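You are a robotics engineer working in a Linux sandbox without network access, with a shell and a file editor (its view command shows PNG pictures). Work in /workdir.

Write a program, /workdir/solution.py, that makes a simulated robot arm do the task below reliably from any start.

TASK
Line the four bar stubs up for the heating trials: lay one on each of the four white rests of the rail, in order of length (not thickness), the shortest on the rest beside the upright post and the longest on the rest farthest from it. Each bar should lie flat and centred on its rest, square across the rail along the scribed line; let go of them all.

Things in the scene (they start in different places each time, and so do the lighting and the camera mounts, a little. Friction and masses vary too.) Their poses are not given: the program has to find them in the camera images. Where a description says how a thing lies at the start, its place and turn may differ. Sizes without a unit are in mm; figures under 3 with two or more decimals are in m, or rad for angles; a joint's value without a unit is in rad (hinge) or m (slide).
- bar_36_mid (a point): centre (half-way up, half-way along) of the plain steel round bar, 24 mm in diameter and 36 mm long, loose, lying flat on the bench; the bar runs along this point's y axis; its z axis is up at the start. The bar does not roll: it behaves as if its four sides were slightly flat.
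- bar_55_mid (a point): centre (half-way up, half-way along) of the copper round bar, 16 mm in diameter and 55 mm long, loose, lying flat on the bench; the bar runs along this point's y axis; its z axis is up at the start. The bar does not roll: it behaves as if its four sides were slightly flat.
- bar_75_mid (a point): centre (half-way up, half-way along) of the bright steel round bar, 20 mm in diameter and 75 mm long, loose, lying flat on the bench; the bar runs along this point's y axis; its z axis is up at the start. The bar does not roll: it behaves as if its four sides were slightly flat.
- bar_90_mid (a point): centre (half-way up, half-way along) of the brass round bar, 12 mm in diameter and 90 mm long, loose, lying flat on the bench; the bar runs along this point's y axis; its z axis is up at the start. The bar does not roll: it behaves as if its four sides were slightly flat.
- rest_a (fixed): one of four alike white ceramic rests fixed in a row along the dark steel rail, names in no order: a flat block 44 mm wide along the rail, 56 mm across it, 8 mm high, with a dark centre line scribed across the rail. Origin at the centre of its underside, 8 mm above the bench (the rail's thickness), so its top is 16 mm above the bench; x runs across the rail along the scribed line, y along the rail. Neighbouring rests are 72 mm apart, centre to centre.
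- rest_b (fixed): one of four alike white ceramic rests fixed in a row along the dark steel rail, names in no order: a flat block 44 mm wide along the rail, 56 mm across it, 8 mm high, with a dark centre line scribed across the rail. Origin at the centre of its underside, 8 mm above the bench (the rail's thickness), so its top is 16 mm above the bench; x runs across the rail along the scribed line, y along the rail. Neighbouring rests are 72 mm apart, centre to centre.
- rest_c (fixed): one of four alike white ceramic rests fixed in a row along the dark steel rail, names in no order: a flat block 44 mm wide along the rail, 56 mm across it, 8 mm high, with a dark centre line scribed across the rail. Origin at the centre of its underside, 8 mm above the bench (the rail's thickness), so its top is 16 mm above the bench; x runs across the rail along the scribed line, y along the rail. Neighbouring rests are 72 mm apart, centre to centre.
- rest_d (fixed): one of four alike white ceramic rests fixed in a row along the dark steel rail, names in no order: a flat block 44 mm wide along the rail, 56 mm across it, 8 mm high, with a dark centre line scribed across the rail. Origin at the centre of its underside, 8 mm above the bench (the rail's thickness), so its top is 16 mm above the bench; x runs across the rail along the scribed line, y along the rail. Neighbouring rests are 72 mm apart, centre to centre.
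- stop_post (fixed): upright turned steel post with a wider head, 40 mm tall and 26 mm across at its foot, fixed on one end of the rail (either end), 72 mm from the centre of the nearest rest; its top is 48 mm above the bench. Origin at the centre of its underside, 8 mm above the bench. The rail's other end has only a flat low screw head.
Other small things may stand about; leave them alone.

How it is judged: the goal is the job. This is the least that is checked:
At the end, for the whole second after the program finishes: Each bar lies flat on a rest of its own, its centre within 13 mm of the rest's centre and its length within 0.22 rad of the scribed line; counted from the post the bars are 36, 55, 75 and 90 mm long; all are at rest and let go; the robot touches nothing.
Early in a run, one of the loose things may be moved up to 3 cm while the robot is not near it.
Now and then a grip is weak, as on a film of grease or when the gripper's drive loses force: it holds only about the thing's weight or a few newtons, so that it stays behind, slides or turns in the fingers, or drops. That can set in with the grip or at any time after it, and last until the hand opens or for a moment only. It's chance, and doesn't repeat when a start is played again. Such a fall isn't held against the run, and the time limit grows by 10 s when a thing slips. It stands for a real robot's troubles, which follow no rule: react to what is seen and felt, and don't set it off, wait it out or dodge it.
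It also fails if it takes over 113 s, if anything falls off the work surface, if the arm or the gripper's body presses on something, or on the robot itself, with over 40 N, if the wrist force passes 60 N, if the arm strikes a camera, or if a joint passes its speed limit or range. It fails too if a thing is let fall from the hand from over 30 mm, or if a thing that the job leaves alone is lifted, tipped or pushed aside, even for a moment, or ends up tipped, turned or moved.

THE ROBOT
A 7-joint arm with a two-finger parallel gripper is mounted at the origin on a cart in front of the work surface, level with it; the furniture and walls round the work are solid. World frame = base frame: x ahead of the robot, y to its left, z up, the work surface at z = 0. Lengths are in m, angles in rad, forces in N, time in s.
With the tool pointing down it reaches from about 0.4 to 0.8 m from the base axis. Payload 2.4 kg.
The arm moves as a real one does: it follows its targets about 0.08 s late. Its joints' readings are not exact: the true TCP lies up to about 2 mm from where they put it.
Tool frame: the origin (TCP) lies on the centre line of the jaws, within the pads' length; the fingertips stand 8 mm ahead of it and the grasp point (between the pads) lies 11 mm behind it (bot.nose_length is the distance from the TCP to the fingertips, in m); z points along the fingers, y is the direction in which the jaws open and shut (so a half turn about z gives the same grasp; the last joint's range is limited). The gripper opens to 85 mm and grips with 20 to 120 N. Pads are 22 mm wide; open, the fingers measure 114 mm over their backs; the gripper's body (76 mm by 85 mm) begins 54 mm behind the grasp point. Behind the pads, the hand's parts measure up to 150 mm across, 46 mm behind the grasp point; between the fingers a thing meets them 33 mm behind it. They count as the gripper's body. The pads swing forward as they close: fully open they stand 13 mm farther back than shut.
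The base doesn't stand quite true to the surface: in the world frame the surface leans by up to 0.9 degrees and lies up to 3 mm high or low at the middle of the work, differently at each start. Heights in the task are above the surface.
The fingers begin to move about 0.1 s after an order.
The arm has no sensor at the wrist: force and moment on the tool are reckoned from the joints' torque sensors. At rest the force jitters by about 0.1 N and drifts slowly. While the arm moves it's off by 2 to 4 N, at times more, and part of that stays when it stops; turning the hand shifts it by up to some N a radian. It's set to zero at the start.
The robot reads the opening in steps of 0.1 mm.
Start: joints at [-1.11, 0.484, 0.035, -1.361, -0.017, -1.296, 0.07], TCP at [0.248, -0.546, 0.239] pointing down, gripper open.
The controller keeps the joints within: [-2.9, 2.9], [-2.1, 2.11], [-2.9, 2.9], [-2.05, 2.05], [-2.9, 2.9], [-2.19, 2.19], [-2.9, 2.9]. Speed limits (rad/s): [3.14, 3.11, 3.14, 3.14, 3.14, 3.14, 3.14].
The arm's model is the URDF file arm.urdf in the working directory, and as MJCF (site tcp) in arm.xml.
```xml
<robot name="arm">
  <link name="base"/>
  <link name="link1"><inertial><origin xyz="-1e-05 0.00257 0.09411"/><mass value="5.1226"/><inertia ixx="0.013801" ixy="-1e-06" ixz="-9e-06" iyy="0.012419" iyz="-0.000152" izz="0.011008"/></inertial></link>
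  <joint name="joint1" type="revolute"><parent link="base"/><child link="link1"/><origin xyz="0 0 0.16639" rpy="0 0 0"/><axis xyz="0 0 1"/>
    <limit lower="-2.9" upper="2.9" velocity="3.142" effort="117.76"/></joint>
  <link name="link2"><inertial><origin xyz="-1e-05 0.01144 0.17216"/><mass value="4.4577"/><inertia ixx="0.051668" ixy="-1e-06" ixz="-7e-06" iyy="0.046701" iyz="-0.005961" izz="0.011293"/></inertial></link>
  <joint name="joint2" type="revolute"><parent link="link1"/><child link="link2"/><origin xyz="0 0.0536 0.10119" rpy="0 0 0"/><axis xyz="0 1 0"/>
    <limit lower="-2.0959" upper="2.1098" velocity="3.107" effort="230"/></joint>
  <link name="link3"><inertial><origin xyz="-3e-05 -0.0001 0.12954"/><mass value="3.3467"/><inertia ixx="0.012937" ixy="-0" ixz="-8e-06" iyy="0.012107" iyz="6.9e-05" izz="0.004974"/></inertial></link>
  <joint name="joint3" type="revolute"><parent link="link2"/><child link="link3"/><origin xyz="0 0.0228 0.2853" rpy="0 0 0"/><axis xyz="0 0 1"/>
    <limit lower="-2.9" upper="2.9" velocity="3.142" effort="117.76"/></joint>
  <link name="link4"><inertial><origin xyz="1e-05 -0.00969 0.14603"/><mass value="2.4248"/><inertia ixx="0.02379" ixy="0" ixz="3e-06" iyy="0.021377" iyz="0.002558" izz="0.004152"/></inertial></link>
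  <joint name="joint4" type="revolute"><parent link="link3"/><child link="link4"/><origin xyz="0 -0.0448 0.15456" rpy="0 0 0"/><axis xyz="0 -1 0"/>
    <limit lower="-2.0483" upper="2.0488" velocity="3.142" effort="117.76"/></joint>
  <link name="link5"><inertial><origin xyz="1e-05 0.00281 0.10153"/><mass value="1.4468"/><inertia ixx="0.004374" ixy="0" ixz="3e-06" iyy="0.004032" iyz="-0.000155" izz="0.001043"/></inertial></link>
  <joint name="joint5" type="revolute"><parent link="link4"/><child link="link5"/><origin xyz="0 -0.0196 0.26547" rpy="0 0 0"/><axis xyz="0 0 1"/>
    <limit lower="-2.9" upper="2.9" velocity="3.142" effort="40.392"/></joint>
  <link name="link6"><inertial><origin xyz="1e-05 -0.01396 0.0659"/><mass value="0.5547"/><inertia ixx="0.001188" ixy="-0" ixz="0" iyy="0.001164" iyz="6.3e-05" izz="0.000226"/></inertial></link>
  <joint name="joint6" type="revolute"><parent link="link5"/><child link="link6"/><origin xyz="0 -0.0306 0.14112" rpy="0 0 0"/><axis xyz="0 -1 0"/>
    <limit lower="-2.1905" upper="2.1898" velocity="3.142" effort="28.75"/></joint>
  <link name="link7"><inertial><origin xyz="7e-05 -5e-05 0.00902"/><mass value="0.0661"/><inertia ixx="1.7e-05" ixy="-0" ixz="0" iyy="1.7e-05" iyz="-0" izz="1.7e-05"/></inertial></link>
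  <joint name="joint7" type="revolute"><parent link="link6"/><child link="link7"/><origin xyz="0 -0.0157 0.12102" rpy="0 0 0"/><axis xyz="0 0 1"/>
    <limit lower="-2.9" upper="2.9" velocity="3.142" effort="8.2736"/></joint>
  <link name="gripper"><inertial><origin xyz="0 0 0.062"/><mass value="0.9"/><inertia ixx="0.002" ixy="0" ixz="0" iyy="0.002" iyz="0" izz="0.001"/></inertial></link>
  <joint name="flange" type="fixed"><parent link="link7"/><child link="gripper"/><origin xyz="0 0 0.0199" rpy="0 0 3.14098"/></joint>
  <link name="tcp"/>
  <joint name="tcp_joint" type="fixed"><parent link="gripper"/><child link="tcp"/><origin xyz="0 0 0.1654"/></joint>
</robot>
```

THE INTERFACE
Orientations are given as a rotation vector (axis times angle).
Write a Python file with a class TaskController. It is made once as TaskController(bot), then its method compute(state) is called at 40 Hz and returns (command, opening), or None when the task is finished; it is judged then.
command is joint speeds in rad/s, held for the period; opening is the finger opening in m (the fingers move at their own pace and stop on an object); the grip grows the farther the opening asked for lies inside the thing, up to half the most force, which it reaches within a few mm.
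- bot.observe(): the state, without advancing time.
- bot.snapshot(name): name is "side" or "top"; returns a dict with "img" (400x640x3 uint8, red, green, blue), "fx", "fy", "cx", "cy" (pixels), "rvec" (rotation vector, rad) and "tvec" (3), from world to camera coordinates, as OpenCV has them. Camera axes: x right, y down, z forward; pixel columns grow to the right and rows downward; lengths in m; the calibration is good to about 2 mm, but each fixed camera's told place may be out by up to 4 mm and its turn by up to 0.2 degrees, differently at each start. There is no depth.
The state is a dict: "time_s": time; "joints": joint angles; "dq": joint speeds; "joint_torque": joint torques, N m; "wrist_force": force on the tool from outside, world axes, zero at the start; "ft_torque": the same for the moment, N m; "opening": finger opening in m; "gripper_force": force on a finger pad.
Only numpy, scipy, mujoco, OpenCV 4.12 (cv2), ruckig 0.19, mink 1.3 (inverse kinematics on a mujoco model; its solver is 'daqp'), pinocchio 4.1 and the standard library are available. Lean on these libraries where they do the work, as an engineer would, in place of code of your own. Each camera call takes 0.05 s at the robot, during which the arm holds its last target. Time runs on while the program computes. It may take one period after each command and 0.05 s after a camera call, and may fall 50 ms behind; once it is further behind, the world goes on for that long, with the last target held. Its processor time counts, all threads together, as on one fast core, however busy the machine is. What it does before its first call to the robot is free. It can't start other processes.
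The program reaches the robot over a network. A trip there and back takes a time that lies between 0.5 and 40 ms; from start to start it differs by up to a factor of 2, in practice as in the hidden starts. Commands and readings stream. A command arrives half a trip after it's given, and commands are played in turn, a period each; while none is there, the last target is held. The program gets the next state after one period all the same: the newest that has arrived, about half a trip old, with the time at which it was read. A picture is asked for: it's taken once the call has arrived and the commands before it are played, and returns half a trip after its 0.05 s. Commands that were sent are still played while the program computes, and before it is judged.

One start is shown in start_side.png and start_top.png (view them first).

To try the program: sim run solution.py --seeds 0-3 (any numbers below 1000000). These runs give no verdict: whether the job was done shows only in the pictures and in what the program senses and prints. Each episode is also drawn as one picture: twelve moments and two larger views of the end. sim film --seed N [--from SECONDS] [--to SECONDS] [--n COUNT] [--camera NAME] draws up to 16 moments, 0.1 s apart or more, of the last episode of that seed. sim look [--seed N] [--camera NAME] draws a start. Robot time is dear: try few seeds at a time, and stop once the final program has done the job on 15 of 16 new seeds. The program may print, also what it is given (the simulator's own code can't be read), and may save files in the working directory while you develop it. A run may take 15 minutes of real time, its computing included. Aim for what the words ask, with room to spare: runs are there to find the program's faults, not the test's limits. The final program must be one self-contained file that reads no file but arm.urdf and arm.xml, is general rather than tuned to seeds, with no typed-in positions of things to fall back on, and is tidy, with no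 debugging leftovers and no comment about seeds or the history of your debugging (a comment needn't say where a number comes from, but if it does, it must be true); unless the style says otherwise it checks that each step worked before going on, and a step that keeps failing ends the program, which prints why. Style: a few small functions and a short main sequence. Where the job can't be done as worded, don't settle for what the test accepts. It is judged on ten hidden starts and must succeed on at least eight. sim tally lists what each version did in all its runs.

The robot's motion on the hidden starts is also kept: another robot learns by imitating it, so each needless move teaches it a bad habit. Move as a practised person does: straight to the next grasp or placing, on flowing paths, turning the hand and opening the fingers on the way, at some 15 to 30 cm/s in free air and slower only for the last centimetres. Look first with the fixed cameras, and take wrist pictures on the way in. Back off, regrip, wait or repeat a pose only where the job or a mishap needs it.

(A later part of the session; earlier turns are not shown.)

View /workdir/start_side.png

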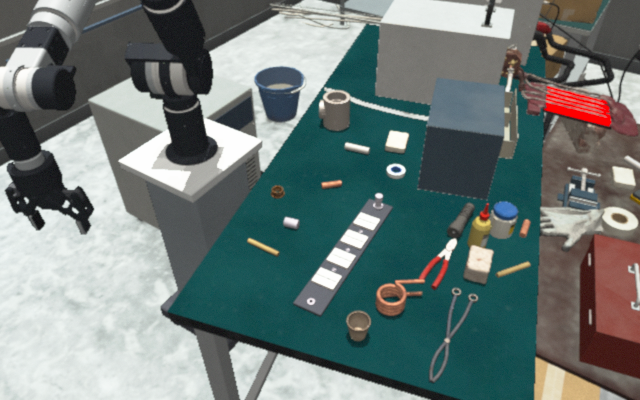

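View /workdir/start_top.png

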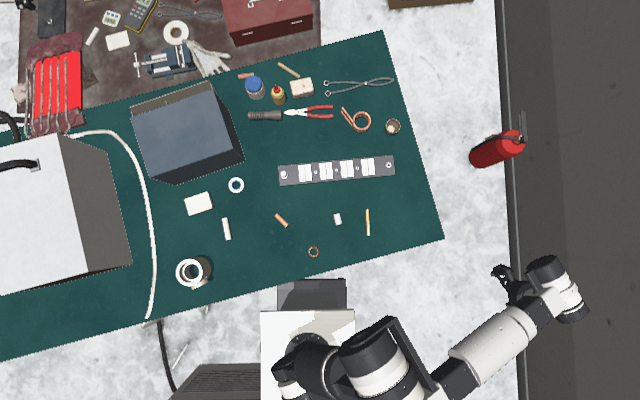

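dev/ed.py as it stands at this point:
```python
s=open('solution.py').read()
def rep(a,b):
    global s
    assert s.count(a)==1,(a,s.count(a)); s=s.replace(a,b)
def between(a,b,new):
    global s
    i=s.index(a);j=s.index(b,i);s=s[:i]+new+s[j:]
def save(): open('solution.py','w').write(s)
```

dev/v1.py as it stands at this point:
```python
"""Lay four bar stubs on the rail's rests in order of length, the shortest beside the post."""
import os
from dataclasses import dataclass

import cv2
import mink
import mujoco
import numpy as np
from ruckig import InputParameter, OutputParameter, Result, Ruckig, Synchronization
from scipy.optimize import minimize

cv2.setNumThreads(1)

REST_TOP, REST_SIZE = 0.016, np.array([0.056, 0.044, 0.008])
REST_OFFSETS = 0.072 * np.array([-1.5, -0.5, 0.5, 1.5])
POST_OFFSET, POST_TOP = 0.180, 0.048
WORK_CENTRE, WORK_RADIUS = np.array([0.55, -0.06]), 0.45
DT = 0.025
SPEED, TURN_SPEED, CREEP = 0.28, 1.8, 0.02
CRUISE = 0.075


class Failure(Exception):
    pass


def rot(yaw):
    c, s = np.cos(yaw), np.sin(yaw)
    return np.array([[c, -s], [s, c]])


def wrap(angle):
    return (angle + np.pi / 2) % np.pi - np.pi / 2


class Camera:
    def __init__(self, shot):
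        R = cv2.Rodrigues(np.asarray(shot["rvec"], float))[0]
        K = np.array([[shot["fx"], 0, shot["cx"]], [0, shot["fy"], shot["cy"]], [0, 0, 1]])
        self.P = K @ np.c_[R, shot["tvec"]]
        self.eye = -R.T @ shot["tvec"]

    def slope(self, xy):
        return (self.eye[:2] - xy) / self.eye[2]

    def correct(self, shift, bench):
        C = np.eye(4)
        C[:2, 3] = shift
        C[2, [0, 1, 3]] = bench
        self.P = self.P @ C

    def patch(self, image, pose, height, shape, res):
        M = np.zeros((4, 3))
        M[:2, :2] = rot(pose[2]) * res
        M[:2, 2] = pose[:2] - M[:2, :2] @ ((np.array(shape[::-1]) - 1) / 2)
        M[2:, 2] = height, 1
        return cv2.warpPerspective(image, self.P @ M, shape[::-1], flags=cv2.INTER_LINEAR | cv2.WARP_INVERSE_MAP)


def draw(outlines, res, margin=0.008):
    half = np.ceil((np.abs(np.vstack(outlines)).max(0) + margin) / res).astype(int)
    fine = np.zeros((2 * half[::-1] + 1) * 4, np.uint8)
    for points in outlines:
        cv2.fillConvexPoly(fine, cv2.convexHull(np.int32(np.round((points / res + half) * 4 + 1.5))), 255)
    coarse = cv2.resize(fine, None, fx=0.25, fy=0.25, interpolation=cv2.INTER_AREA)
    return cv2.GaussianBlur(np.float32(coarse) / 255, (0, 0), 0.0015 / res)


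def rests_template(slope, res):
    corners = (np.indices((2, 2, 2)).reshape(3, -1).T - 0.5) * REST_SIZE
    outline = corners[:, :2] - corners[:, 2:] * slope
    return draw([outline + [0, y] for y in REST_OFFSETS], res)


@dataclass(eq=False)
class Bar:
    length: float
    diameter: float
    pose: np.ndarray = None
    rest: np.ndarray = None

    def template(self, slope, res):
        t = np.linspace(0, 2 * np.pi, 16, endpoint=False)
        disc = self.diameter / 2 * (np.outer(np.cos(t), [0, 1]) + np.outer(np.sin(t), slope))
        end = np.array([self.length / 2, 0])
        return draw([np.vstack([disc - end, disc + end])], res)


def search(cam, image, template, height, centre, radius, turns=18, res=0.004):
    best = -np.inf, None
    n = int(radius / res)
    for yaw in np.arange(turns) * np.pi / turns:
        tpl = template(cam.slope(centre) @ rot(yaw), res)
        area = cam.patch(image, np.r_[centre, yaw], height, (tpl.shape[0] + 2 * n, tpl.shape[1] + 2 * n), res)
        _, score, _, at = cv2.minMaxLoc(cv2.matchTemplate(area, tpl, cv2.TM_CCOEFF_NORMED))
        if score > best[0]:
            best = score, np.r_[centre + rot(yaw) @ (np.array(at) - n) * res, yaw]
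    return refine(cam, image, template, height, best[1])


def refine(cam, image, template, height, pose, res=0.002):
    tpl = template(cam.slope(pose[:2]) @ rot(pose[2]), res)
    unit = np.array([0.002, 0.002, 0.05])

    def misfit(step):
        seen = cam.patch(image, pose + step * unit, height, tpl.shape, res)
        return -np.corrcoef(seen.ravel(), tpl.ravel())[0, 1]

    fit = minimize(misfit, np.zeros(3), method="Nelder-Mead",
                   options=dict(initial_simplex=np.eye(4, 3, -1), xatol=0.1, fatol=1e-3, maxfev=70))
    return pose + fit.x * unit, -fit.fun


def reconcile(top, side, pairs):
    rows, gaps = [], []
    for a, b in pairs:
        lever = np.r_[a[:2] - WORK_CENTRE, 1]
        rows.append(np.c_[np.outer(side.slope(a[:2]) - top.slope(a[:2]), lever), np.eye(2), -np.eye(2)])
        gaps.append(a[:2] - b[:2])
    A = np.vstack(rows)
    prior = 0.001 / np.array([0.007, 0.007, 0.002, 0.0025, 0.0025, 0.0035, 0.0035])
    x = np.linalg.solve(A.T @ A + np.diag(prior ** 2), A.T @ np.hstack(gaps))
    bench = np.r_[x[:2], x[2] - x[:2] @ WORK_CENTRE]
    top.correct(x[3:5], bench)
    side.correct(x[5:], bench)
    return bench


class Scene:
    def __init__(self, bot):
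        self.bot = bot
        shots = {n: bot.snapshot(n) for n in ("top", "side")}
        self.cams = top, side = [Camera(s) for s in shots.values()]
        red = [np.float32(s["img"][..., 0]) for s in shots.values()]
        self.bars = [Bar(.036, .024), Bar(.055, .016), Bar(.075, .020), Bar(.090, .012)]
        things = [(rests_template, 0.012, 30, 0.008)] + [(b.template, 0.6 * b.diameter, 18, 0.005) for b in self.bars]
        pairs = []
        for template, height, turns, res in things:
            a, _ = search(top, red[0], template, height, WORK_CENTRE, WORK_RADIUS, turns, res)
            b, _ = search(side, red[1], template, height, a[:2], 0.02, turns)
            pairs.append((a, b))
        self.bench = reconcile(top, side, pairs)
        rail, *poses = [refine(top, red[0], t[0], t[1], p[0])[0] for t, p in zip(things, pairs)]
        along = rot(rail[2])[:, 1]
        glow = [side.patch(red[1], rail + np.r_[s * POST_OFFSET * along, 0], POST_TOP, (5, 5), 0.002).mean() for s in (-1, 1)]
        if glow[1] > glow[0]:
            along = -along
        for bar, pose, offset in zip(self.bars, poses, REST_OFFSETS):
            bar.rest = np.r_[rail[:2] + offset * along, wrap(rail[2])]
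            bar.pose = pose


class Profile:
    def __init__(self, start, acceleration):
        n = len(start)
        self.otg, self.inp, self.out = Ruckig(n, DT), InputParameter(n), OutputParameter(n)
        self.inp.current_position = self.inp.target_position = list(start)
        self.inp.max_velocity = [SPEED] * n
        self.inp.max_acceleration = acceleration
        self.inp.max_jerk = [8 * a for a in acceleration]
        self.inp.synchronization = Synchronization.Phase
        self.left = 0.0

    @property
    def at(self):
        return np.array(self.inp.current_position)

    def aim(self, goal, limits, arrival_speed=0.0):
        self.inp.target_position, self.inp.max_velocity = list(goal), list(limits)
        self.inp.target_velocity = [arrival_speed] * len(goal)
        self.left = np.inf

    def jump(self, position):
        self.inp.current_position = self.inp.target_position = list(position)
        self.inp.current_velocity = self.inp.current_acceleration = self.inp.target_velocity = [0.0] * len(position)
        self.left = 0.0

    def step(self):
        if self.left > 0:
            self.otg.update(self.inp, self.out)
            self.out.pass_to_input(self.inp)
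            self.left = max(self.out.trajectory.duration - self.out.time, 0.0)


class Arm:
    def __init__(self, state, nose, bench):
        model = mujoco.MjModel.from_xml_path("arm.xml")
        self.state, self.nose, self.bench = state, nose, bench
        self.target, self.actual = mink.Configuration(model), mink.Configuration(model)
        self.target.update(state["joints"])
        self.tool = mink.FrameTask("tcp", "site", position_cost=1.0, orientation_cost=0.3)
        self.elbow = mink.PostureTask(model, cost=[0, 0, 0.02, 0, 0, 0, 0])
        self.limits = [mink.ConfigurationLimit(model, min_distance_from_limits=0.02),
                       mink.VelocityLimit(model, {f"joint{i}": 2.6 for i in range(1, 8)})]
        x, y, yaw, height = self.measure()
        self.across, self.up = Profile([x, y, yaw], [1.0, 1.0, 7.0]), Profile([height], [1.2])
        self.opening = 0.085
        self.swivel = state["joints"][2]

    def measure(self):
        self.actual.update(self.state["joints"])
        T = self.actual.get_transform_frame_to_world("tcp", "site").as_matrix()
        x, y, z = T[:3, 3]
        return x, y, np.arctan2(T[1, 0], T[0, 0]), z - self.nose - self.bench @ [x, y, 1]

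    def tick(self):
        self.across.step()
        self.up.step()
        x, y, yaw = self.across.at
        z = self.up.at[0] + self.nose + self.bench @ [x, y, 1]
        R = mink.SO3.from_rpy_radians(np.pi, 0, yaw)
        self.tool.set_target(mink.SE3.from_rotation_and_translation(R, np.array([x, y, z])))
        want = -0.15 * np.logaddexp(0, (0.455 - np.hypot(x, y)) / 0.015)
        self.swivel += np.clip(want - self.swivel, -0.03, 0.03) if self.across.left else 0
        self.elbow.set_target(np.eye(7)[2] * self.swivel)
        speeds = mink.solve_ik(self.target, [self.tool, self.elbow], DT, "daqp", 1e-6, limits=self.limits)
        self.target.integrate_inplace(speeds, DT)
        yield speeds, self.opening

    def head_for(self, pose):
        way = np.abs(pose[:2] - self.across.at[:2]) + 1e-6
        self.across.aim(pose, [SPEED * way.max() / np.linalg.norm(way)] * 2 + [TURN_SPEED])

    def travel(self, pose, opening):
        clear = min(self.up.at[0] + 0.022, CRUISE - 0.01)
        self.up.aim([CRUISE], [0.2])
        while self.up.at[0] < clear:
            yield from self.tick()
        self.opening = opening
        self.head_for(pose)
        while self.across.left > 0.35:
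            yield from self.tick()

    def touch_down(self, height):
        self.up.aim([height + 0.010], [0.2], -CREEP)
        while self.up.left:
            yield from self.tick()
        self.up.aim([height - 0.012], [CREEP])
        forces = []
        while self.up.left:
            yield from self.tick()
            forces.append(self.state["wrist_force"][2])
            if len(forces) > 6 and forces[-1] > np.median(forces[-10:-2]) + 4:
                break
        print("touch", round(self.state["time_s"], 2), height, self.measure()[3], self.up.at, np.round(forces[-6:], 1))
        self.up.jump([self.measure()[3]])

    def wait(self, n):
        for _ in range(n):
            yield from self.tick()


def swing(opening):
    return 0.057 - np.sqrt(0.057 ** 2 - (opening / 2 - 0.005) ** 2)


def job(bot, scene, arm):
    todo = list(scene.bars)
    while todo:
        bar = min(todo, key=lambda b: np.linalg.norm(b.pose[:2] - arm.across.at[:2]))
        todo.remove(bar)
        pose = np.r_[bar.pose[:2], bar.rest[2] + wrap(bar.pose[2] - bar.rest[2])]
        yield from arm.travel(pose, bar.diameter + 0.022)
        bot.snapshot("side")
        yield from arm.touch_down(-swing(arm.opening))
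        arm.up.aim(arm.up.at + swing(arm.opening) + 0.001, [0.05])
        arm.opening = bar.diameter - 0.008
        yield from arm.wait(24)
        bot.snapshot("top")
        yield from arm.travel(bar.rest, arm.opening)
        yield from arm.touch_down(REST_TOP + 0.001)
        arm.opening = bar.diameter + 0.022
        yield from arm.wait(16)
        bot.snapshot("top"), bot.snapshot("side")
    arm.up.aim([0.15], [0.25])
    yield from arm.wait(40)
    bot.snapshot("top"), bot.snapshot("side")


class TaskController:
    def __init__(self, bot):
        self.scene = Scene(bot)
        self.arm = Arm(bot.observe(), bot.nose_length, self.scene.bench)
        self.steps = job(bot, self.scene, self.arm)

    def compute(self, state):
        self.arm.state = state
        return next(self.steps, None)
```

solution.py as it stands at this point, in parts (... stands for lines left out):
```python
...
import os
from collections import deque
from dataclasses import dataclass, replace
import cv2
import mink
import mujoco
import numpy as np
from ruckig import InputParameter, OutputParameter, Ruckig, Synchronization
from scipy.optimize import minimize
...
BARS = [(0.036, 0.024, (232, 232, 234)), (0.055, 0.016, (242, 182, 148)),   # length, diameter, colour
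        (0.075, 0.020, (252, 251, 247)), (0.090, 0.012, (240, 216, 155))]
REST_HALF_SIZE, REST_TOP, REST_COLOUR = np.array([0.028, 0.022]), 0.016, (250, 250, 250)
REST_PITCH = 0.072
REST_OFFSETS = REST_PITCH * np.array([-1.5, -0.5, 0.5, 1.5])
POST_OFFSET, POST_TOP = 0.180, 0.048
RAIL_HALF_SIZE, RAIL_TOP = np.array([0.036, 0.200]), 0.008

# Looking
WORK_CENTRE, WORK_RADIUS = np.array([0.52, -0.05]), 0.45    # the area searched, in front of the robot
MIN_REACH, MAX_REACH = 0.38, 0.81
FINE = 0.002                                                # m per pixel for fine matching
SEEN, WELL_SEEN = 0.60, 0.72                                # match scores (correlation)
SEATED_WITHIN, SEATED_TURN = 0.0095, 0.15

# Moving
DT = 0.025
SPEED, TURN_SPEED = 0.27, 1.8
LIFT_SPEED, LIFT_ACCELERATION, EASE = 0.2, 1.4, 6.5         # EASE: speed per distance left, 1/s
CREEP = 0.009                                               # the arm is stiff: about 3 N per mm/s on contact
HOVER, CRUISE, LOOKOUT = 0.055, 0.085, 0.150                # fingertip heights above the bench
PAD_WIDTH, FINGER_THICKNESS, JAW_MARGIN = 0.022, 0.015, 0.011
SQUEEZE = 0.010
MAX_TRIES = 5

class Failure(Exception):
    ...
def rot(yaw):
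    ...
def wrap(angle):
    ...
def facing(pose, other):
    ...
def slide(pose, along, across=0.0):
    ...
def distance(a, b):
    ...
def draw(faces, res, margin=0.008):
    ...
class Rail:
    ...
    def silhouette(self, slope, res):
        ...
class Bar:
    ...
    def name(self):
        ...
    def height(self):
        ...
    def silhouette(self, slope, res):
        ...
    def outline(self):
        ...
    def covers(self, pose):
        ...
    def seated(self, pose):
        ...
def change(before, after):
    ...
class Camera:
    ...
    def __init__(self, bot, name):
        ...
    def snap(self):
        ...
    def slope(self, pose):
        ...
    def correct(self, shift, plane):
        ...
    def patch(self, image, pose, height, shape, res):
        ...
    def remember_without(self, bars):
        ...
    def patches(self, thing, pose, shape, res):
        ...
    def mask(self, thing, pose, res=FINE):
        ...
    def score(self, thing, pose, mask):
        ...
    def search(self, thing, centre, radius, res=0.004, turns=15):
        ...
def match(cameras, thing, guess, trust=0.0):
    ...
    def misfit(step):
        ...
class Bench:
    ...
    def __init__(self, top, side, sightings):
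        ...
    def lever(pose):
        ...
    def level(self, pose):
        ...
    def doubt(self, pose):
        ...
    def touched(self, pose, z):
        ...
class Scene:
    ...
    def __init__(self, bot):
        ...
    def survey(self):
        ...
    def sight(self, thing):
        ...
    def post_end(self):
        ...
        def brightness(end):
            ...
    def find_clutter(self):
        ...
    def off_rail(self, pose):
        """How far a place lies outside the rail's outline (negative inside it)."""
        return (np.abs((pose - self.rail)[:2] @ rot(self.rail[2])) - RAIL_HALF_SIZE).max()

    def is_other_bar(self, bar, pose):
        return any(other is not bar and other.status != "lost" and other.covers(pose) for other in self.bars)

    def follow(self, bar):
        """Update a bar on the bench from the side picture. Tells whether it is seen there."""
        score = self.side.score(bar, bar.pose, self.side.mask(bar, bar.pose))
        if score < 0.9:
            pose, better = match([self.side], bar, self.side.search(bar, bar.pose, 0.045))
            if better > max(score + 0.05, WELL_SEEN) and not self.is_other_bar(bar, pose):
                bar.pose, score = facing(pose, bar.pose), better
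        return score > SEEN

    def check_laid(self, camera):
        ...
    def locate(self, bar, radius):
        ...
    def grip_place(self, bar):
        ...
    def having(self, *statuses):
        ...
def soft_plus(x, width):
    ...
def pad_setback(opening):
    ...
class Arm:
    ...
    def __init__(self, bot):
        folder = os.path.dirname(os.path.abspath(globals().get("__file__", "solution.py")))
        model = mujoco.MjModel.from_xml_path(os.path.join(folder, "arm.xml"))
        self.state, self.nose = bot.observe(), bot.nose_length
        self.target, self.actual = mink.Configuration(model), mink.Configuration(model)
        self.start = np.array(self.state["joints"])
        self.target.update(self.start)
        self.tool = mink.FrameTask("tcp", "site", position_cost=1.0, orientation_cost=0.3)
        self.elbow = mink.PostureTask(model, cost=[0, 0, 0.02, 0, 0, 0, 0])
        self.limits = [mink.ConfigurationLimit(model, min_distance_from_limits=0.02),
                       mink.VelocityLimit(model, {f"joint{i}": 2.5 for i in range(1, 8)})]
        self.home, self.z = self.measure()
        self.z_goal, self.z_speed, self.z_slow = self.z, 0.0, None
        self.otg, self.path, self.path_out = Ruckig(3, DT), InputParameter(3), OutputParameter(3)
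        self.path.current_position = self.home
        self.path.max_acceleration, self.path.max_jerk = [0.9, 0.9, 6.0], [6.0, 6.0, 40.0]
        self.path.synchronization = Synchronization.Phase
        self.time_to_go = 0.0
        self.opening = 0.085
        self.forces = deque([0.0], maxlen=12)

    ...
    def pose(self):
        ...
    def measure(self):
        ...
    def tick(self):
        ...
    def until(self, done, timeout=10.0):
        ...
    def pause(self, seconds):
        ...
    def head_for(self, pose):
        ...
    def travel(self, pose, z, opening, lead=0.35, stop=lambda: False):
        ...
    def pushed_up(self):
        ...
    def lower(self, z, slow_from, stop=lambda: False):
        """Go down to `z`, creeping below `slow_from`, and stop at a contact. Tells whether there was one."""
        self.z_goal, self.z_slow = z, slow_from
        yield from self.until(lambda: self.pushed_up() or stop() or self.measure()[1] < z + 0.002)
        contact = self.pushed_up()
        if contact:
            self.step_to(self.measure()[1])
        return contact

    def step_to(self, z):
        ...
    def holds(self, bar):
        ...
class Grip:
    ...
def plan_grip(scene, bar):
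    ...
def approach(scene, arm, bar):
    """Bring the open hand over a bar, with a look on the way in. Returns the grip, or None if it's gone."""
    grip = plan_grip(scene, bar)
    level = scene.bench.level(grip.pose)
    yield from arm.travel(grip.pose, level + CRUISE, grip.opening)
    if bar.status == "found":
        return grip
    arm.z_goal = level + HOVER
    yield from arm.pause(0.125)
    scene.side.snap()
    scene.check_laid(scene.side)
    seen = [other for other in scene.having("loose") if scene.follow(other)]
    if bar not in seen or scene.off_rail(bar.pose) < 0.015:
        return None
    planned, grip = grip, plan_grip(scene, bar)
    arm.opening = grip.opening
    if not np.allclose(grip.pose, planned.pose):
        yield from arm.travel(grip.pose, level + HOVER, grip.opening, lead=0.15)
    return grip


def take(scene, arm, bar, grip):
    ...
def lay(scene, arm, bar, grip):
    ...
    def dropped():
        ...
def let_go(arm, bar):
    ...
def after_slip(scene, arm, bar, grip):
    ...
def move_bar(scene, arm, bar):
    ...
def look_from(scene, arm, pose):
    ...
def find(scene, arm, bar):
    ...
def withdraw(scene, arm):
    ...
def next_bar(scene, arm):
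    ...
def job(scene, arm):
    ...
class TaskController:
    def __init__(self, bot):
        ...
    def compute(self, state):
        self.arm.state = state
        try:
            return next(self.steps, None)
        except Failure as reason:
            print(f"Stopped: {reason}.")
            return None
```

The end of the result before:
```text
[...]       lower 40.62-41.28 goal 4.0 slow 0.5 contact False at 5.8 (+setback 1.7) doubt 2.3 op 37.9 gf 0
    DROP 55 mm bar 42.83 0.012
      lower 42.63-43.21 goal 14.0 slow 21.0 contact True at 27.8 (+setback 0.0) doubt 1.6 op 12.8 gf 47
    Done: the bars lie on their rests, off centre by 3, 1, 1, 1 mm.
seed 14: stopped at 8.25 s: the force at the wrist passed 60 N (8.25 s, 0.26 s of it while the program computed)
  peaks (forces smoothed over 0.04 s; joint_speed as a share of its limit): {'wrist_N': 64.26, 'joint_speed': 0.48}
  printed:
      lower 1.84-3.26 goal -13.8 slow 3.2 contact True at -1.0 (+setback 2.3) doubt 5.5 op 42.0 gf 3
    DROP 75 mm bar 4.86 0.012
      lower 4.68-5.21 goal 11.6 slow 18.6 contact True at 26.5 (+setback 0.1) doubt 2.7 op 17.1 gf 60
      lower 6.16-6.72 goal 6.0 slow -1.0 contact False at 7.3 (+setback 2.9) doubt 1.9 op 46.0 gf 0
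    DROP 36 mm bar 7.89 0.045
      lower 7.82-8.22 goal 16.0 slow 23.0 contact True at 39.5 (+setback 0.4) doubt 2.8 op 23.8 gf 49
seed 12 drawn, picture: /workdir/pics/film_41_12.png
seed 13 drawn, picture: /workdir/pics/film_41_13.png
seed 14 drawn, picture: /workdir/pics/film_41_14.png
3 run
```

```bash
cd /workdir; python - <<'E'
import sys;sys.path.insert(0,'dev')
from ed import *
rep("        if contact:\n","        if contact or stop():\n")
rep("import os\n","")
between("        folder = os","        self.state, self.nose",'        model = mujoco.MjModel.from_xml_path("arm.xml")\n')
rep("SPEED, TURN_SPEED = 0.27, 1.8","SPEED, TURN_SPEED = 0.25, 1.8")
rep("0.2, 1.4, 6.5 ","0.18, 1.4, 6.5")
rep("def follow(self, bar):","def follow(self, bar, needed):")
rep("if score < 0.9:","if score < CERTAIN:")
rep("max(score + 0.05, WELL_SEEN)","max(score + 0.05, needed)")
rep("SEEN, WELL_SEEN = 0.60, 0.72               ","SEEN, WELL_SEEN, CERTAIN = 0.60, 0.72, 0.90")
between("    seen = [other for","        return None","""    for other in scene.having("loose"):
        if other is not bar:
            scene.follow(other, CERTAIN)
    if not scene.follow(bar, WELL_SEEN) or scene.off_rail(bar.pose) < 0.015:
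""")
save()
E
cat solution.py
```

```text
"""Lay four bar stubs on the rests of the rail in order of length, the shortest beside the post.

The bars and the rail are found by matching their silhouettes in both fixed cameras. Each bar
is then gripped across its middle from above, set down on its rest and checked by camera.
A pose is (x, y, yaw); the yaw of a bar, a rest or the hand is the direction a bar runs in.
"""
from collections import deque
from dataclasses import dataclass, replace

import cv2
import mink
import mujoco
import numpy as np
from ruckig import InputParameter, OutputParameter, Ruckig, Synchronization
from scipy.optimize import minimize

cv2.setNumThreads(1)

# The things (m)
BARS = [(0.036, 0.024, (232, 232, 234)), (0.055, 0.016, (242, 182, 148)),   # length, diameter, colour
        (0.075, 0.020, (252, 251, 247)), (0.090, 0.012, (240, 216, 155))]
REST_HALF_SIZE, REST_TOP, REST_COLOUR = np.array([0.028, 0.022]), 0.016, (250, 250, 250)
REST_PITCH = 0.072
REST_OFFSETS = REST_PITCH * np.array([-1.5, -0.5, 0.5, 1.5])
POST_OFFSET, POST_TOP = 0.180, 0.048
RAIL_HALF_SIZE, RAIL_TOP = np.array([0.036, 0.200]), 0.008

# Looking
WORK_CENTRE, WORK_RADIUS = np.array([0.52, -0.05]), 0.45    # the area searched, in front of the robot
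MIN_REACH, MAX_REACH = 0.38, 0.81
FINE = 0.002                                                # m per pixel for fine matching
SEEN, WELL_SEEN, CERTAIN = 0.60, 0.72, 0.90                 # match scores (correlation)
SEATED_WITHIN, SEATED_TURN = 0.0095, 0.15

# Moving
DT = 0.025
SPEED, TURN_SPEED = 0.25, 1.8
LIFT_SPEED, LIFT_ACCELERATION, EASE = 0.18, 1.4, 6.5        # EASE: speed per distance left, 1/s
CREEP = 0.009                                               # the arm is stiff: about 3 N per mm/s on contact
HOVER, CRUISE, LOOKOUT = 0.055, 0.085, 0.150                # fingertip heights above the bench
PAD_WIDTH, FINGER_THICKNESS, JAW_MARGIN = 0.022, 0.015, 0.011
SQUEEZE = 0.010
MAX_TRIES = 5


class Failure(Exception):
    """A step that can't be made to work."""


def rot(yaw):
    c, s = np.cos(yaw), np.sin(yaw)
    return np.array([[c, -s], [s, c]])


def wrap(angle):
    """The smallest turn that has the same effect on a bar."""
    return (angle + np.pi / 2) % np.pi - np.pi / 2


def facing(pose, other):
    """The same pose of a bar, written with the yaw nearest to another pose's."""
    return np.r_[pose[:2], other[2] + wrap(pose[2] - other[2])]


def slide(pose, along, across=0.0):
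    return np.r_[pose[:2] + rot(pose[2]) @ [along, across], pose[2]]


def distance(a, b):
    return np.linalg.norm(a[:2] - b[:2])


# ---------------------------------------------------------------- silhouettes

def draw(faces, res, margin=0.008):
    """Paint convex (points, brightness) faces at `res` m per pixel; the channels are cover and brightness."""
    half = np.ceil((np.abs(np.vstack([points for points, _ in faces])).max(0) + margin) / res).astype(int)
    fine = np.zeros((*(2 * half[::-1] + 1) * 4, 2), np.uint8)
    for points, brightness in faces:
        corners = cv2.convexHull(np.int32(np.round((points / res + half) * 4 + 1.5)))
        cv2.fillConvexPoly(fine, corners, (255, 255 * brightness))
    coarse = cv2.resize(fine, None, fx=0.25, fy=0.25, interpolation=cv2.INTER_AREA)
    return cv2.GaussianBlur(np.float32(coarse) / 255, (0, 0), 0.0015 / res)


class Rail:
    """The dark plate and its four white rests, matched as one shape."""
    name, colour, height = "rail", REST_COLOUR, REST_TOP
    search_grid = 0.008, 30     # m per pixel, number of yaws
    lookalikes = -REST_PITCH, 0, REST_PITCH     # sideways shifts that a rough search may mistake

    def silhouette(self, slope, res):
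        corners, down = np.array([[1, 1], [1, -1], [-1, -1], [-1, 1]]), (REST_TOP - RAIL_TOP) * slope
        faces = [(corners * RAIL_HALF_SIZE + down, 0.42)]
        for offset in REST_OFFSETS:
            top = corners * REST_HALF_SIZE + [0, offset]
            faces += [(np.vstack([top, top + down]), 0.75), (top, 1)]
        return draw(faces, res)


@dataclass(eq=False)
class Bar:
    length: float
    diameter: float
    colour: tuple
    pose: np.ndarray = None
    rest: np.ndarray = None
    base: float = 0.0           # height of its underside above the bench
    status: str = "loose"       # loose -> laid -> checked; after a mishap lost -> found -> laid
    tries: int = 0
    search_grid, lookalikes = (0.006, 15), (0,)

    @property
    def name(self):
        return f"{self.length * 1000:.0f} mm bar"

    @property
    def height(self):
        return self.base + self.diameter / 2

    def silhouette(self, slope, res):
        """The bar as seen along a ray of this slope, lit from above."""
        t = np.linspace(0, 2 * np.pi, 17)
        rim = self.diameter / 2 * (np.outer(np.cos(t), [0, 1]) - np.outer(np.sin(t), slope))
        ends = np.array([rim - [self.length / 2, 0], rim + [self.length / 2, 0]])
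        faces = [(ends.reshape(-1, 2), 0.55)]
        for i, normal in enumerate(t[:-1] + t[1] / 2):
            if np.sin(normal) + slope[1] * np.cos(normal) > 0:
                faces.append((ends[:, i:i + 2].reshape(-1, 2), 0.55 + 0.45 * np.sin(normal)))
        return draw(faces, res)

    def outline(self):
        grid = np.mgrid[-0.5:0.5:19j, -0.5:0.5:3j].reshape(2, -1).T * [self.length, self.diameter]
        return self.pose[:2] + grid @ rot(self.pose[2]).T

    def covers(self, pose):
        return np.all(np.abs((pose - self.pose)[:2] @ rot(self.pose[2])) < [self.length / 2, self.diameter / 2])

    def seated(self, pose):
        return (self.base == REST_TOP and distance(pose, self.rest) < SEATED_WITHIN
                and abs(wrap(pose[2] - self.rest[2])) < SEATED_TURN)


# ---------------------------------------------------------------- cameras

def change(before, after):
    """Change of colour on a log scale, where a shadow only adds a constant."""
    return np.log((np.float32(after) + 20) / (np.float32(before) + 20))


class Camera:
    """A fixed camera, with its latest picture and a picture of the scene without the bars."""

    def __init__(self, bot, name):
        self.bot, self.name = bot, name
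        shot = bot.snapshot(name)
        R = cv2.Rodrigues(np.asarray(shot["rvec"], float))[0]
        K = np.array([[shot["fx"], 0, shot["cx"]], [0, shot["fy"], shot["cy"]], [0, 0, 1]])
        self.P, self.eye = K @ np.c_[R, shot["tvec"]], -R.T @ shot["tvec"]
        self.image = shot["img"]
        middle = self.patch(self.image, np.r_[WORK_CENTRE, 0], 0, (50, 30), 0.01)
        self.empty = np.full_like(self.image, np.median(middle, axis=(0, 1)))

    def snap(self):
        self.image = self.bot.snapshot(self.name)["img"]

    def slope(self, pose):
        """Sideways travel per unit of height along the ray from a place to the camera."""
        return (self.eye[:2] - pose[:2]) / self.eye[2]

    def correct(self, shift, plane):
        """From now on allow for the camera's shift and count heights from the leaning bench."""
        change = np.eye(4)
        change[:2, 3], change[2, [0, 1, 3]] = shift, plane
        self.P = self.P @ change

    def patch(self, image, pose, height, shape, res):
        """The picture laid onto a level plane, centred on a pose, with columns along its yaw."""
        M = np.zeros((4, 3))
        M[:2, :2] = rot(pose[2]) * res
        M[:2, 2] = pose[:2] - M[:2, :2] @ ((np.array(shape[::-1]) - 1) / 2)
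        M[2:, 2] = height, 1
        return cv2.warpPerspective(image, self.P @ M, shape[::-1], flags=cv2.INTER_LINEAR | cv2.WARP_INVERSE_MAP)

    def remember_without(self, bars):
        mask = np.zeros(self.image.shape[:2], np.uint8)
        for bar in bars:
            ends = [self.P @ np.r_[slide(bar.pose, s * bar.length / 2)[:2], bar.height, 1] for s in (-1, 1)]
            a, b = (np.int32(np.round(end[:2] / end[2])) for end in ends)
            cv2.line(mask, a, b, 1, int(bar.diameter * 400) + 4)
        self.empty = cv2.inpaint(self.image, mask, 3, cv2.INPAINT_TELEA)

    def patches(self, thing, pose, shape, res):
        """The empty scene and the latest picture around a pose, at the thing's height."""
        return (self.patch(image, pose, thing.height, shape, res) for image in (self.empty, self.image))

    def mask(self, thing, pose, res=FINE):
        return thing.silhouette(self.slope(pose) @ rot(pose[2]), res)

    def score(self, thing, pose, mask):
        """Correlation between the change seen and the change the thing would make at this pose."""
        empty, seen = self.patches(thing, pose, mask.shape[:2], FINE)
        expected = empty * (1 - mask[..., :1]) + np.float32(thing.colour) * mask[..., 1:]
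        a, b = (change(empty, image) for image in (seen, expected))
        a, b = (x - np.float32(cv2.mean(x)[:3]) for x in (a, b))
        return float(np.vdot(a, b) / np.sqrt(np.vdot(a, a) * np.vdot(b, b) + 1e-9))

    def search(self, thing, centre, radius, res=0.004, turns=15):
        """A rough pose of the thing, at any yaw, within reach and about `radius` from a place."""
        n, half = int(radius / res), int((radius + 0.06) / res)
        empty, image = self.patches(thing, np.r_[centre[:2], 0], (2 * half + 1,) * 2, res)
        seen, covered = change(empty, image), change(empty, thing.colour)
        cover = np.clip((seen * covered).sum(2) / ((covered ** 2).sum(2) + 0.1), 0, 1)
        steps = np.arange(-half, half + 1) * res
        cover[np.hypot(centre[0] + steps, centre[1] + steps[:, None]) > MAX_REACH] = 0
        fits = []
        for yaw in np.arange(turns) * np.pi / turns:
            pose = np.r_[centre[:2], yaw]
            mask = self.mask(thing, pose, res)[..., 1]
            size = np.array(mask.shape[::-1]) + 2 * n
            turned = cv2.warpAffine(cover, np.c_[rot(yaw), half - rot(yaw) @ (size - 1) / 2], size,
                                    flags=cv2.INTER_LINEAR | cv2.WARP_INVERSE_MAP)
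            misfit, _, at, _ = cv2.minMaxLoc(cv2.matchTemplate(turned, mask, cv2.TM_SQDIFF))
            fits.append((misfit / (mask ** 2).sum(), slide(pose, *(np.array(at) - n) * res)))
        return min(fits, key=lambda fit: fit[0])[1]


def match(cameras, thing, guess, trust=0.0):
    """The pose near a guess that fits the pictures best, and its score; `trust` favours the guess."""
    masks = [camera.mask(thing, guess) for camera in cameras]
    unit = np.array([0.003, 0.003, 0.04])

    def misfit(step):
        scores = [camera.score(thing, guess + step * unit, mask) for camera, mask in zip(cameras, masks)]
        return trust * step @ step - np.mean(scores)

    fit = minimize(misfit, np.zeros(3), method="Nelder-Mead", bounds=[(-7, 7)] * 3,
                   options=dict(initial_simplex=np.eye(4, 3, -1), xatol=0.1, fatol=3e-3, maxfev=60))
    return guess + fit.x * unit, -fit.fun


# ---------------------------------------------------------------- the scene

class Bench:
    """The bench as a plane in the robot's frame, estimated from both cameras and from touches."""

    def __init__(self, top, side, sightings):
        """Share the cameras' disagreement out between the plane and a shift of each camera."""
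        rows = [np.c_[np.outer(side.slope(a) - top.slope(a), self.lever(a)), np.eye(2), -np.eye(2)]
                for a, _ in sightings]
        gaps = [(a - b)[:2] for a, b in sightings]
        spread = np.array([0.007, 0.007, 0.002, 0.0025, 0.0025, 0.0035, 0.0035])
        A, noise = np.vstack(rows), 0.001
        cov = np.linalg.inv(A.T @ A / noise ** 2 + np.diag(spread ** -2.0))
        fit = cov @ A.T @ np.hstack(gaps) / noise ** 2
        self.plane = fit[:3]
        self.cov = cov[:3, :3] + np.diag([0.002, 0.002, 0.001]) ** 2    # plus the arm's own errors
        for camera, shift in (top, fit[3:5]), (side, fit[5:]):
            camera.correct(shift, np.r_[self.plane[:2], self.level(np.zeros(2))])

    @staticmethod
    def lever(pose):
        return np.r_[pose[:2] - WORK_CENTRE, 1]

    def level(self, pose):
        return self.lever(pose) @ self.plane

    def doubt(self, pose):
        """How far the bench may be from `level` (2.5 standard deviations)."""
        return 2.5 * np.sqrt(self.lever(pose) @ self.cov @ self.lever(pose))

    def touched(self, pose, z):
        lever = self.lever(pose)
        gain = self.cov @ lever / (lever @ self.cov @ lever + 0.0006 ** 2)
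        self.plane = self.plane + gain * (z - self.level(pose))
        self.cov = self.cov - np.outer(gain, lever @ self.cov)


class Scene:
    """What is known of the bench, the rail and the bars."""

    def __init__(self, bot):
        self.top, self.side = Camera(bot, "top"), Camera(bot, "side")
        self.bars = [Bar(*size) for size in BARS]

    def survey(self):
        """Find everything in the first pictures and give each bar its rest."""
        things = [Rail(), *self.bars]
        sightings = [self.sight(thing) for thing in things]
        self.bench = Bench(self.top, self.side, sightings)
        self.rail, *poses = (match([self.top], thing, a)[0] for thing, (a, _) in zip(things, sightings))
        self.rail[2] = wrap(self.rail[2])
        away = -self.post_end()
        for bar, pose, offset in zip(self.bars, poses, REST_OFFSETS):
            bar.pose, bar.rest = facing(pose, self.rail), slide(self.rail, 0, away * offset)
        for camera in self.top, self.side:
            camera.remember_without(self.bars)
        self.clutter = self.find_clutter()

    def sight(self, thing):
        """Where the top camera and the side camera each see a thing."""
        rough = self.top.search(thing, WORK_CENTRE, WORK_RADIUS, *thing.search_grid)
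        a, score = max((match([self.top], thing, slide(rough, 0, shift)) for shift in thing.lookalikes),
                       key=lambda fit: fit[1])
        if score < WELL_SEEN:
            raise Failure(f"can't find the {thing.name}")
        b, score = match([self.side], thing, a)
        return a, b if score > SEEN else a

    def post_end(self):
        """The end of the rail (-1 or 1) where the cameras see the post's bright head."""
        def brightness(end):
            head = slide(self.rail, 0, end * POST_OFFSET)
            return sum(c.patch(c.image, head, POST_TOP, (5, 5), FINE).mean() for c in (self.top, self.side))
        return max((-1, 1), key=brightness)

    def find_clutter(self):
        """Points of the green bench that something other than a bar stands on."""
        n = int(WORK_RADIUS / FINE)
        plan = self.top.patch(self.top.empty, np.r_[WORK_CENTRE, 0], RAIL_TOP, (2 * n + 1,) * 2, FINE)
        green = np.uint8(plan[..., 0] < 0.92 * plan[..., 1])
        edge = max(cv2.findContours(green, cv2.RETR_EXTERNAL, cv2.CHAIN_APPROX_SIMPLE)[0], key=cv2.contourArea)
        bench = cv2.fillConvexPoly(np.zeros_like(green), cv2.convexHull(edge), 1)
        things = cv2.morphologyEx(bench & (1 - green), cv2.MORPH_OPEN, np.ones((3, 3)))
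        return WORK_CENTRE + (np.argwhere(things)[:, ::-1] - n) * FINE

    def off_rail(self, pose):
        """How far a place lies outside the rail's outline (negative inside it)."""
< truncated lines 329-344 >
... that this camera's picture shows seated on their rests."""
        for bar in self.having("laid"):
            pose, score = match([camera], bar, bar.rest, trust=0.003)
            if score > WELL_SEEN and bar.seated(pose):
                bar.pose, bar.status = pose, "checked"

    def locate(self, bar, radius):
        """Look in both pictures for a bar that may lie on the bench, the rail or a rest."""
        cameras, fits = (self.top, self.side), []
        for base in 0.0, RAIL_TOP, REST_TOP:
            trial = replace(bar, base=base)
            for guess in [bar.rest, *(camera.search(trial, bar.pose, radius) for camera in cameras)]:
                possible = self.off_rail(guess) < 0.02 if base else self.off_rail(guess) > 0
                if possible and not self.is_other_bar(bar, guess):
                    fits.append((*match(cameras, trial, guess), base))
        pose, score, base = max(fits, key=lambda fit: fit[1], default=(None, 0, 0))
        if score > SEEN:
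            bar.pose, bar.base = facing(pose, bar.rest), base
            bar.status = "checked" if bar.seated(pose) else "found"
        return score > SEEN

    def grip_place(self, bar):
        """Where along a bar to grip it (its middle if the fingers fit there), and the gap beside it."""
        points = [other.outline() for other in self.bars if other is not bar]
        if bar.base < REST_TOP:
            points.append(self.clutter)
        along, across = ((np.vstack(points) - bar.pose[:2]) @ rot(bar.pose[2])).T
        room = bar.length / 2 - PAD_WIDTH / 2
        places = [(s, np.abs(across[np.abs(along - s) < PAD_WIDTH / 2 + 0.003]).min(initial=1) - bar.diameter / 2)
                  for s in np.linspace(-room, room, 9)]
        return max(places, key=lambda p: min(p[1], FINGER_THICKNESS + JAW_MARGIN) - 0.2 * abs(p[0]))

    def having(self, *statuses):
        return [bar for bar in self.bars if bar.status in statuses]


# ---------------------------------------------------------------- the arm

def soft_plus(x, width):
    return width * np.logaddexp(0, x / width)


def pad_setback(opening):
    """How far the fingertips stand back from their shut position; they swing on 57 mm links."""
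    return 0.057 - np.sqrt(0.057 ** 2 - (opening / 2 - 0.005) ** 2)


class Arm:
    """Moves the hand, pointing down. Its motions are generators that yield one command per period.

    Travel over the bench (`pose`) and height (`z`, of the shut fingertips) run side by side,
    so that lifting, crossing and lowering blend into one arc.
    """

    def __init__(self, bot):
        model = mujoco.MjModel.from_xml_path("arm.xml")
        self.state, self.nose = bot.observe(), bot.nose_length
        self.target, self.actual = mink.Configuration(model), mink.Configuration(model)
        self.start = np.array(self.state["joints"])
        self.target.update(self.start)
        self.tool = mink.FrameTask("tcp", "site", position_cost=1.0, orientation_cost=0.3)
        self.elbow = mink.PostureTask(model, cost=[0, 0, 0.02, 0, 0, 0, 0])
        self.limits = [mink.ConfigurationLimit(model, min_distance_from_limits=0.02),
                       mink.VelocityLimit(model, {f"joint{i}": 2.5 for i in range(1, 8)})]
        self.home, self.z = self.measure()
        self.z_goal, self.z_speed, self.z_slow = self.z, 0.0, None
        self.otg, self.path, self.path_out = Ruckig(3, DT), InputParameter(3), OutputParameter(3)
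        self.path.current_position = self.home
        self.path.max_acceleration, self.path.max_jerk = [0.9, 0.9, 6.0], [6.0, 6.0, 40.0]
        self.path.synchronization = Synchronization.Phase
        self.time_to_go = 0.0
        self.opening = 0.085
        self.forces = deque([0.0], maxlen=12)

    @property
    def pose(self):
        return np.array(self.path.current_position)

    def measure(self):
        """The hand's pose and height according to the joints."""
        self.actual.update(self.state["joints"])
        T = self.actual.get_transform_frame_to_world("tcp", "site").as_matrix()
        return np.r_[T[:2, 3], np.arctan2(T[1, 0], T[0, 0])], T[2, 3] - self.nose

    def tick(self):
        """Advance the motion by one period."""
        if self.time_to_go > 0:
            self.otg.update(self.path, self.path_out)
            self.path_out.pass_to_input(self.path)
            self.time_to_go = max(self.path_out.trajectory.duration - self.path_out.time, 0.0)
        left = self.z_goal - self.z
        fast_part = abs(left) if self.z_slow is None else self.z - self.z_slow
        speed = np.sign(left) * min(np.clip(EASE * fast_part, CREEP, LIFT_SPEED), abs(left) / DT)
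        self.z_speed += np.clip(speed - self.z_speed, -LIFT_ACCELERATION * DT, LIFT_ACCELERATION * DT)
        self.z += self.z_speed * DT

        x, y, yaw = self.pose
        radius = MIN_REACH + soft_plus(np.hypot(x, y) - MIN_REACH, 0.005)    # paths bend round the base
        x, y = np.array([x, y]) * radius / np.hypot(x, y)
        self.tool.set_target(mink.SE3.from_rotation_and_translation(
            mink.SO3.from_rpy_radians(np.pi, 0, yaw), np.array([x, y, self.z + self.nose])))
        # Close to the base the elbow runs out of bend, so it swings sideways.
        self.elbow.set_target(self.start - 9 * soft_plus(0.455 - radius, 0.015) * np.eye(7)[2])
        speeds = mink.solve_ik(self.target, [self.tool, self.elbow], DT, "daqp", 1e-6, limits=self.limits)
        self.target.integrate_inplace(speeds, DT)
        yield speeds, self.opening
        self.forces.append(self.state["wrist_force"][2])

    def until(self, done, timeout=10.0):
        for _ in range(round(timeout / DT)):
            if done():
                return
            yield from self.tick()

    def pause(self, seconds):
        yield from self.until(lambda: False, seconds)

    def head_for(self, pose):
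        way = np.abs(pose[:2] - self.pose[:2]) + 1e-6
        self.path.target_position = pose
        self.path.max_velocity = [SPEED * way.max() / np.linalg.norm(way)] * 2 + [TURN_SPEED]
        self.time_to_go = np.inf

    def travel(self, pose, z, opening, lead=0.35, stop=lambda: False):
        """Lift clear and cross over to a pose at height `z`; returns `lead` seconds before arriving."""
        clear = min(self.z + 0.022, z - 0.015)
        self.z_goal, self.z_slow = z, None
        yield from self.until(lambda: self.z > clear or stop())
        if not stop():
            self.opening = opening
            self.head_for(pose)
            yield from self.until(lambda: (self.time_to_go < lead and self.z > z - 0.015) or stop())

    def pushed_up(self):
        baseline = np.median(list(self.forces)[:-3] or 0)
        return self.forces[-1] - baseline > 3.5 + 40 * abs(self.z_speed)

    def lower(self, z, slow_from, stop=lambda: False):
        """Go down to `z`, creeping below `slow_from`, and stop at a contact. Tells whether there was one."""
        self.z_goal, self.z_slow = z, slow_from
        yield from self.until(lambda: self.pushed_up() or stop() or self.measure()[1] < z + 0.002)
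        contact = self.pushed_up()
        if contact or stop():
            self.step_to(self.measure()[1])
        return contact

    def step_to(self, z):
        """Hold a height a few millimetres away, at once."""
        self.z = self.z_goal = z
        self.z_speed, self.z_slow = 0.0, None

    def holds(self, bar):
        return -0.007 < self.state["opening"] - bar.diameter < 0.007


# ---------------------------------------------------------------- the job

@dataclass
class Grip:
    pose: np.ndarray
    opening: float
    offset: float               # from the bar's middle, along it
    awkward: bool               # a finger may land on something, or the bar is off the bench
    height: float = None        # of the fingertips above the bar's underside, once it is held


def plan_grip(scene, bar):
    offset, gap = scene.grip_place(bar)
    room = gap - FINGER_THICKNESS
    margin = np.clip(room / 2, 0.005, JAW_MARGIN) if room > 0.005 else JAW_MARGIN
    return Grip(slide(bar.pose, offset), bar.diameter + 2 * margin, offset, room < margin + 0.008 or bar.base > 0)


def approach(scene, arm, bar):
    """Bring the open hand over a bar, with a look on the way in. Returns the grip, or None if it's gone."""
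    grip = plan_grip(scene, bar)
    level = scene.bench.level(grip.pose)
    yield from arm.travel(grip.pose, level + CRUISE, grip.opening)
    if bar.status == "found":
        return grip
    arm.z_goal = level + HOVER
    yield from arm.pause(0.125)
    scene.side.snap()
    scene.check_laid(scene.side)
    for other in scene.having("loose"):
        if other is not bar:
            scene.follow(other, CERTAIN)
    if not scene.follow(bar, WELL_SEEN) or scene.off_rail(bar.pose) < 0.015:
        return None
    planned, grip = grip, plan_grip(scene, bar)
    arm.opening = grip.opening
    if not np.allclose(grip.pose, planned.pose):
        yield from arm.travel(grip.pose, level + HOVER, grip.opening, lead=0.15)
    return grip


def take(scene, arm, bar, grip):
    """Lower the fingers round a bar and close them. Tells whether they hold it."""
    level, doubt = scene.bench.level(grip.pose), scene.bench.doubt(grip.pose)
    setback = pad_setback(grip.opening)
    # The fingertips belong halfway between the bench and the bar's axis.
    z, slow_from = level + bar.diameter / 4, level - setback + doubt
    if grip.awkward:
        z, slow_from = level + bar.base - setback - 0.003, level + max(bar.base + bar.diameter, REST_TOP)
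    elif doubt > bar.diameter / 5 or bar.tries > 1:     # unsure of that height: feel for the bench
        z = level - setback - doubt - 0.006
    if (yield from arm.lower(z, slow_from)):
        touch = arm.z + setback
        if touch - level > bar.base + bar.diameter / 2 + doubt:
            return False
        if not grip.awkward and touch - level < doubt + 0.003:
            scene.bench.touched(grip.pose, touch)
        arm.step_to(touch + 0.0015)
    elif arm.z_goal < level + bar.base:                 # nothing felt: leave the pads room to swing
        arm.step_to(arm.measure()[1] + setback + 0.001)
    grip.height = arm.z_goal - scene.bench.level(grip.pose) - bar.base
    arm.opening = bar.diameter - SQUEEZE
    yield from arm.until(lambda: arm.holds(bar) and arm.state["gripper_force"] > 5, 0.6)
    return arm.holds(bar)


def lay(scene, arm, bar, grip):
    """Carry the held bar to its rest and set it down. Tells whether it stayed in the hand."""
    def dropped():
        return not arm.holds(bar)

    level = scene.bench.level(bar.rest)
    yield from arm.travel(slide(bar.rest, grip.offset), level + CRUISE, arm.opening, stop=dropped)
    if not dropped():
        z, doubt = level + REST_TOP + max(grip.height, 0), 0.010 if grip.awkward else 0.001
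        yield from arm.lower(z - doubt - 0.005, z + doubt, stop=dropped)
    return not dropped()


def let_go(arm, bar):
    arm.step_to(arm.measure()[1])
    arm.opening = bar.diameter + 2 * JAW_MARGIN
    yield from arm.until(lambda: arm.state["opening"] > bar.diameter + 0.004, 1.0)


def after_slip(scene, arm, bar, grip):
    """Note where a bar fell, and hover there with open fingers while it comes to rest."""
    hand = arm.measure()[0]
    bar.pose, bar.base = slide(hand, -grip.offset), 0.0
    bar.status = "loose" if scene.off_rail(hand) > 0.03 else "lost"
    yield from arm.travel(hand, scene.bench.level(hand) + CRUISE, bar.diameter + 2 * JAW_MARGIN)
    yield from arm.pause(0.25)


def move_bar(scene, arm, bar):
    """One try at taking a bar to its rest; the bar's status tells how it went."""
    grip = yield from approach(scene, arm, bar)
    if grip is None:
        print(f"The {bar.name} is not in plain sight.")
        bar.status = "lost"
    elif not (yield from take(scene, arm, bar, grip)):
        print(f"The grip on the {bar.name} missed.")
        bar.status = "lost"
        yield from let_go(arm, bar)
    elif not (yield from lay(scene, arm, bar, grip)):
        print(f"The {bar.name} slipped out of the hand.")
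        yield from after_slip(scene, arm, bar, grip)
    else:
        bar.pose, bar.base, bar.status = bar.rest.copy(), REST_TOP, "laid"
        yield from let_go(arm, bar)


def look_from(scene, arm, pose):
    """Take both pictures with the hand raised over a place, and check the laid bars in them."""
    yield from arm.travel(pose, scene.bench.level(pose) + LOOKOUT, arm.opening, lead=DT)
    for camera in scene.side, scene.top:
        camera.snap()
        scene.check_laid(camera)


def find(scene, arm, bar):
    """Swing the arm out of the cameras' way, further if need be, and look for a bar."""
    for other in scene.having("checked"):               # it may have knocked one of them
        other.status = "laid"
    bearing = max(np.arctan2(bar.pose[1], bar.pose[0]) - 0.55, np.arctan2(arm.home[1], arm.home[0]))
    aside = np.r_[0.52 * np.cos(bearing), 0.52 * np.sin(bearing), arm.pose[2]]
    for pose, radius in (aside, 0.15), (np.r_[arm.home[:2], arm.pose[2]], WORK_RADIUS):
        yield from look_from(scene, arm, pose)
        if scene.locate(bar, radius):
            return
    raise Failure(f"can't find the {bar.name} again")


def withdraw(scene, arm):
    """Draw the hand up and back from the rail and check the bars laid last."""
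    pose = arm.pose
    pose[:2] *= max(1 - 0.12 / np.hypot(*pose[:2]), 0.47 / np.hypot(*pose[:2]))
    yield from look_from(scene, arm, pose)
    for bar in scene.having("laid"):
        print(f"The {bar.name} isn't seen seated on its rest.")
        bar.status = "lost"


def next_bar(scene, arm):
    """A bar that fell on the rail, else the nearest one with room round it."""
    return min(scene.having("loose", "found"),
               key=lambda bar: (bar.base == 0, plan_grip(scene, bar).awkward, distance(bar.pose, arm.pose)))


def job(scene, arm):
    scene.survey()
    while len(scene.having("checked")) < len(scene.bars):
        if scene.having("lost"):
            yield from find(scene, arm, scene.having("lost")[0])
        elif scene.having("loose", "found"):
            bar = next_bar(scene, arm)
            bar.tries += 1
            if bar.tries > MAX_TRIES:
                raise Failure(f"the {bar.name} is not on its rest after {MAX_TRIES} tries")
            yield from move_bar(scene, arm, bar)
        else:
            yield from withdraw(scene, arm)
    errors = ", ".join(f"{distance(bar.pose, bar.rest) * 1000:.0f}" for bar in scene.bars)
    print(f"Done: the bars lie on their rests, off centre by {errors} mm.")


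class TaskController:
    def __init__(self, bot):
        self.scene, self.arm = Scene(bot), Arm(bot)
        self.steps = job(self.scene, self.arm)

    def compute(self, state):
        self.arm.state = state
        try:
            return next(self.steps, None)
        except Failure as reason:
            print(f"Stopped: {reason}.")
            return None
```

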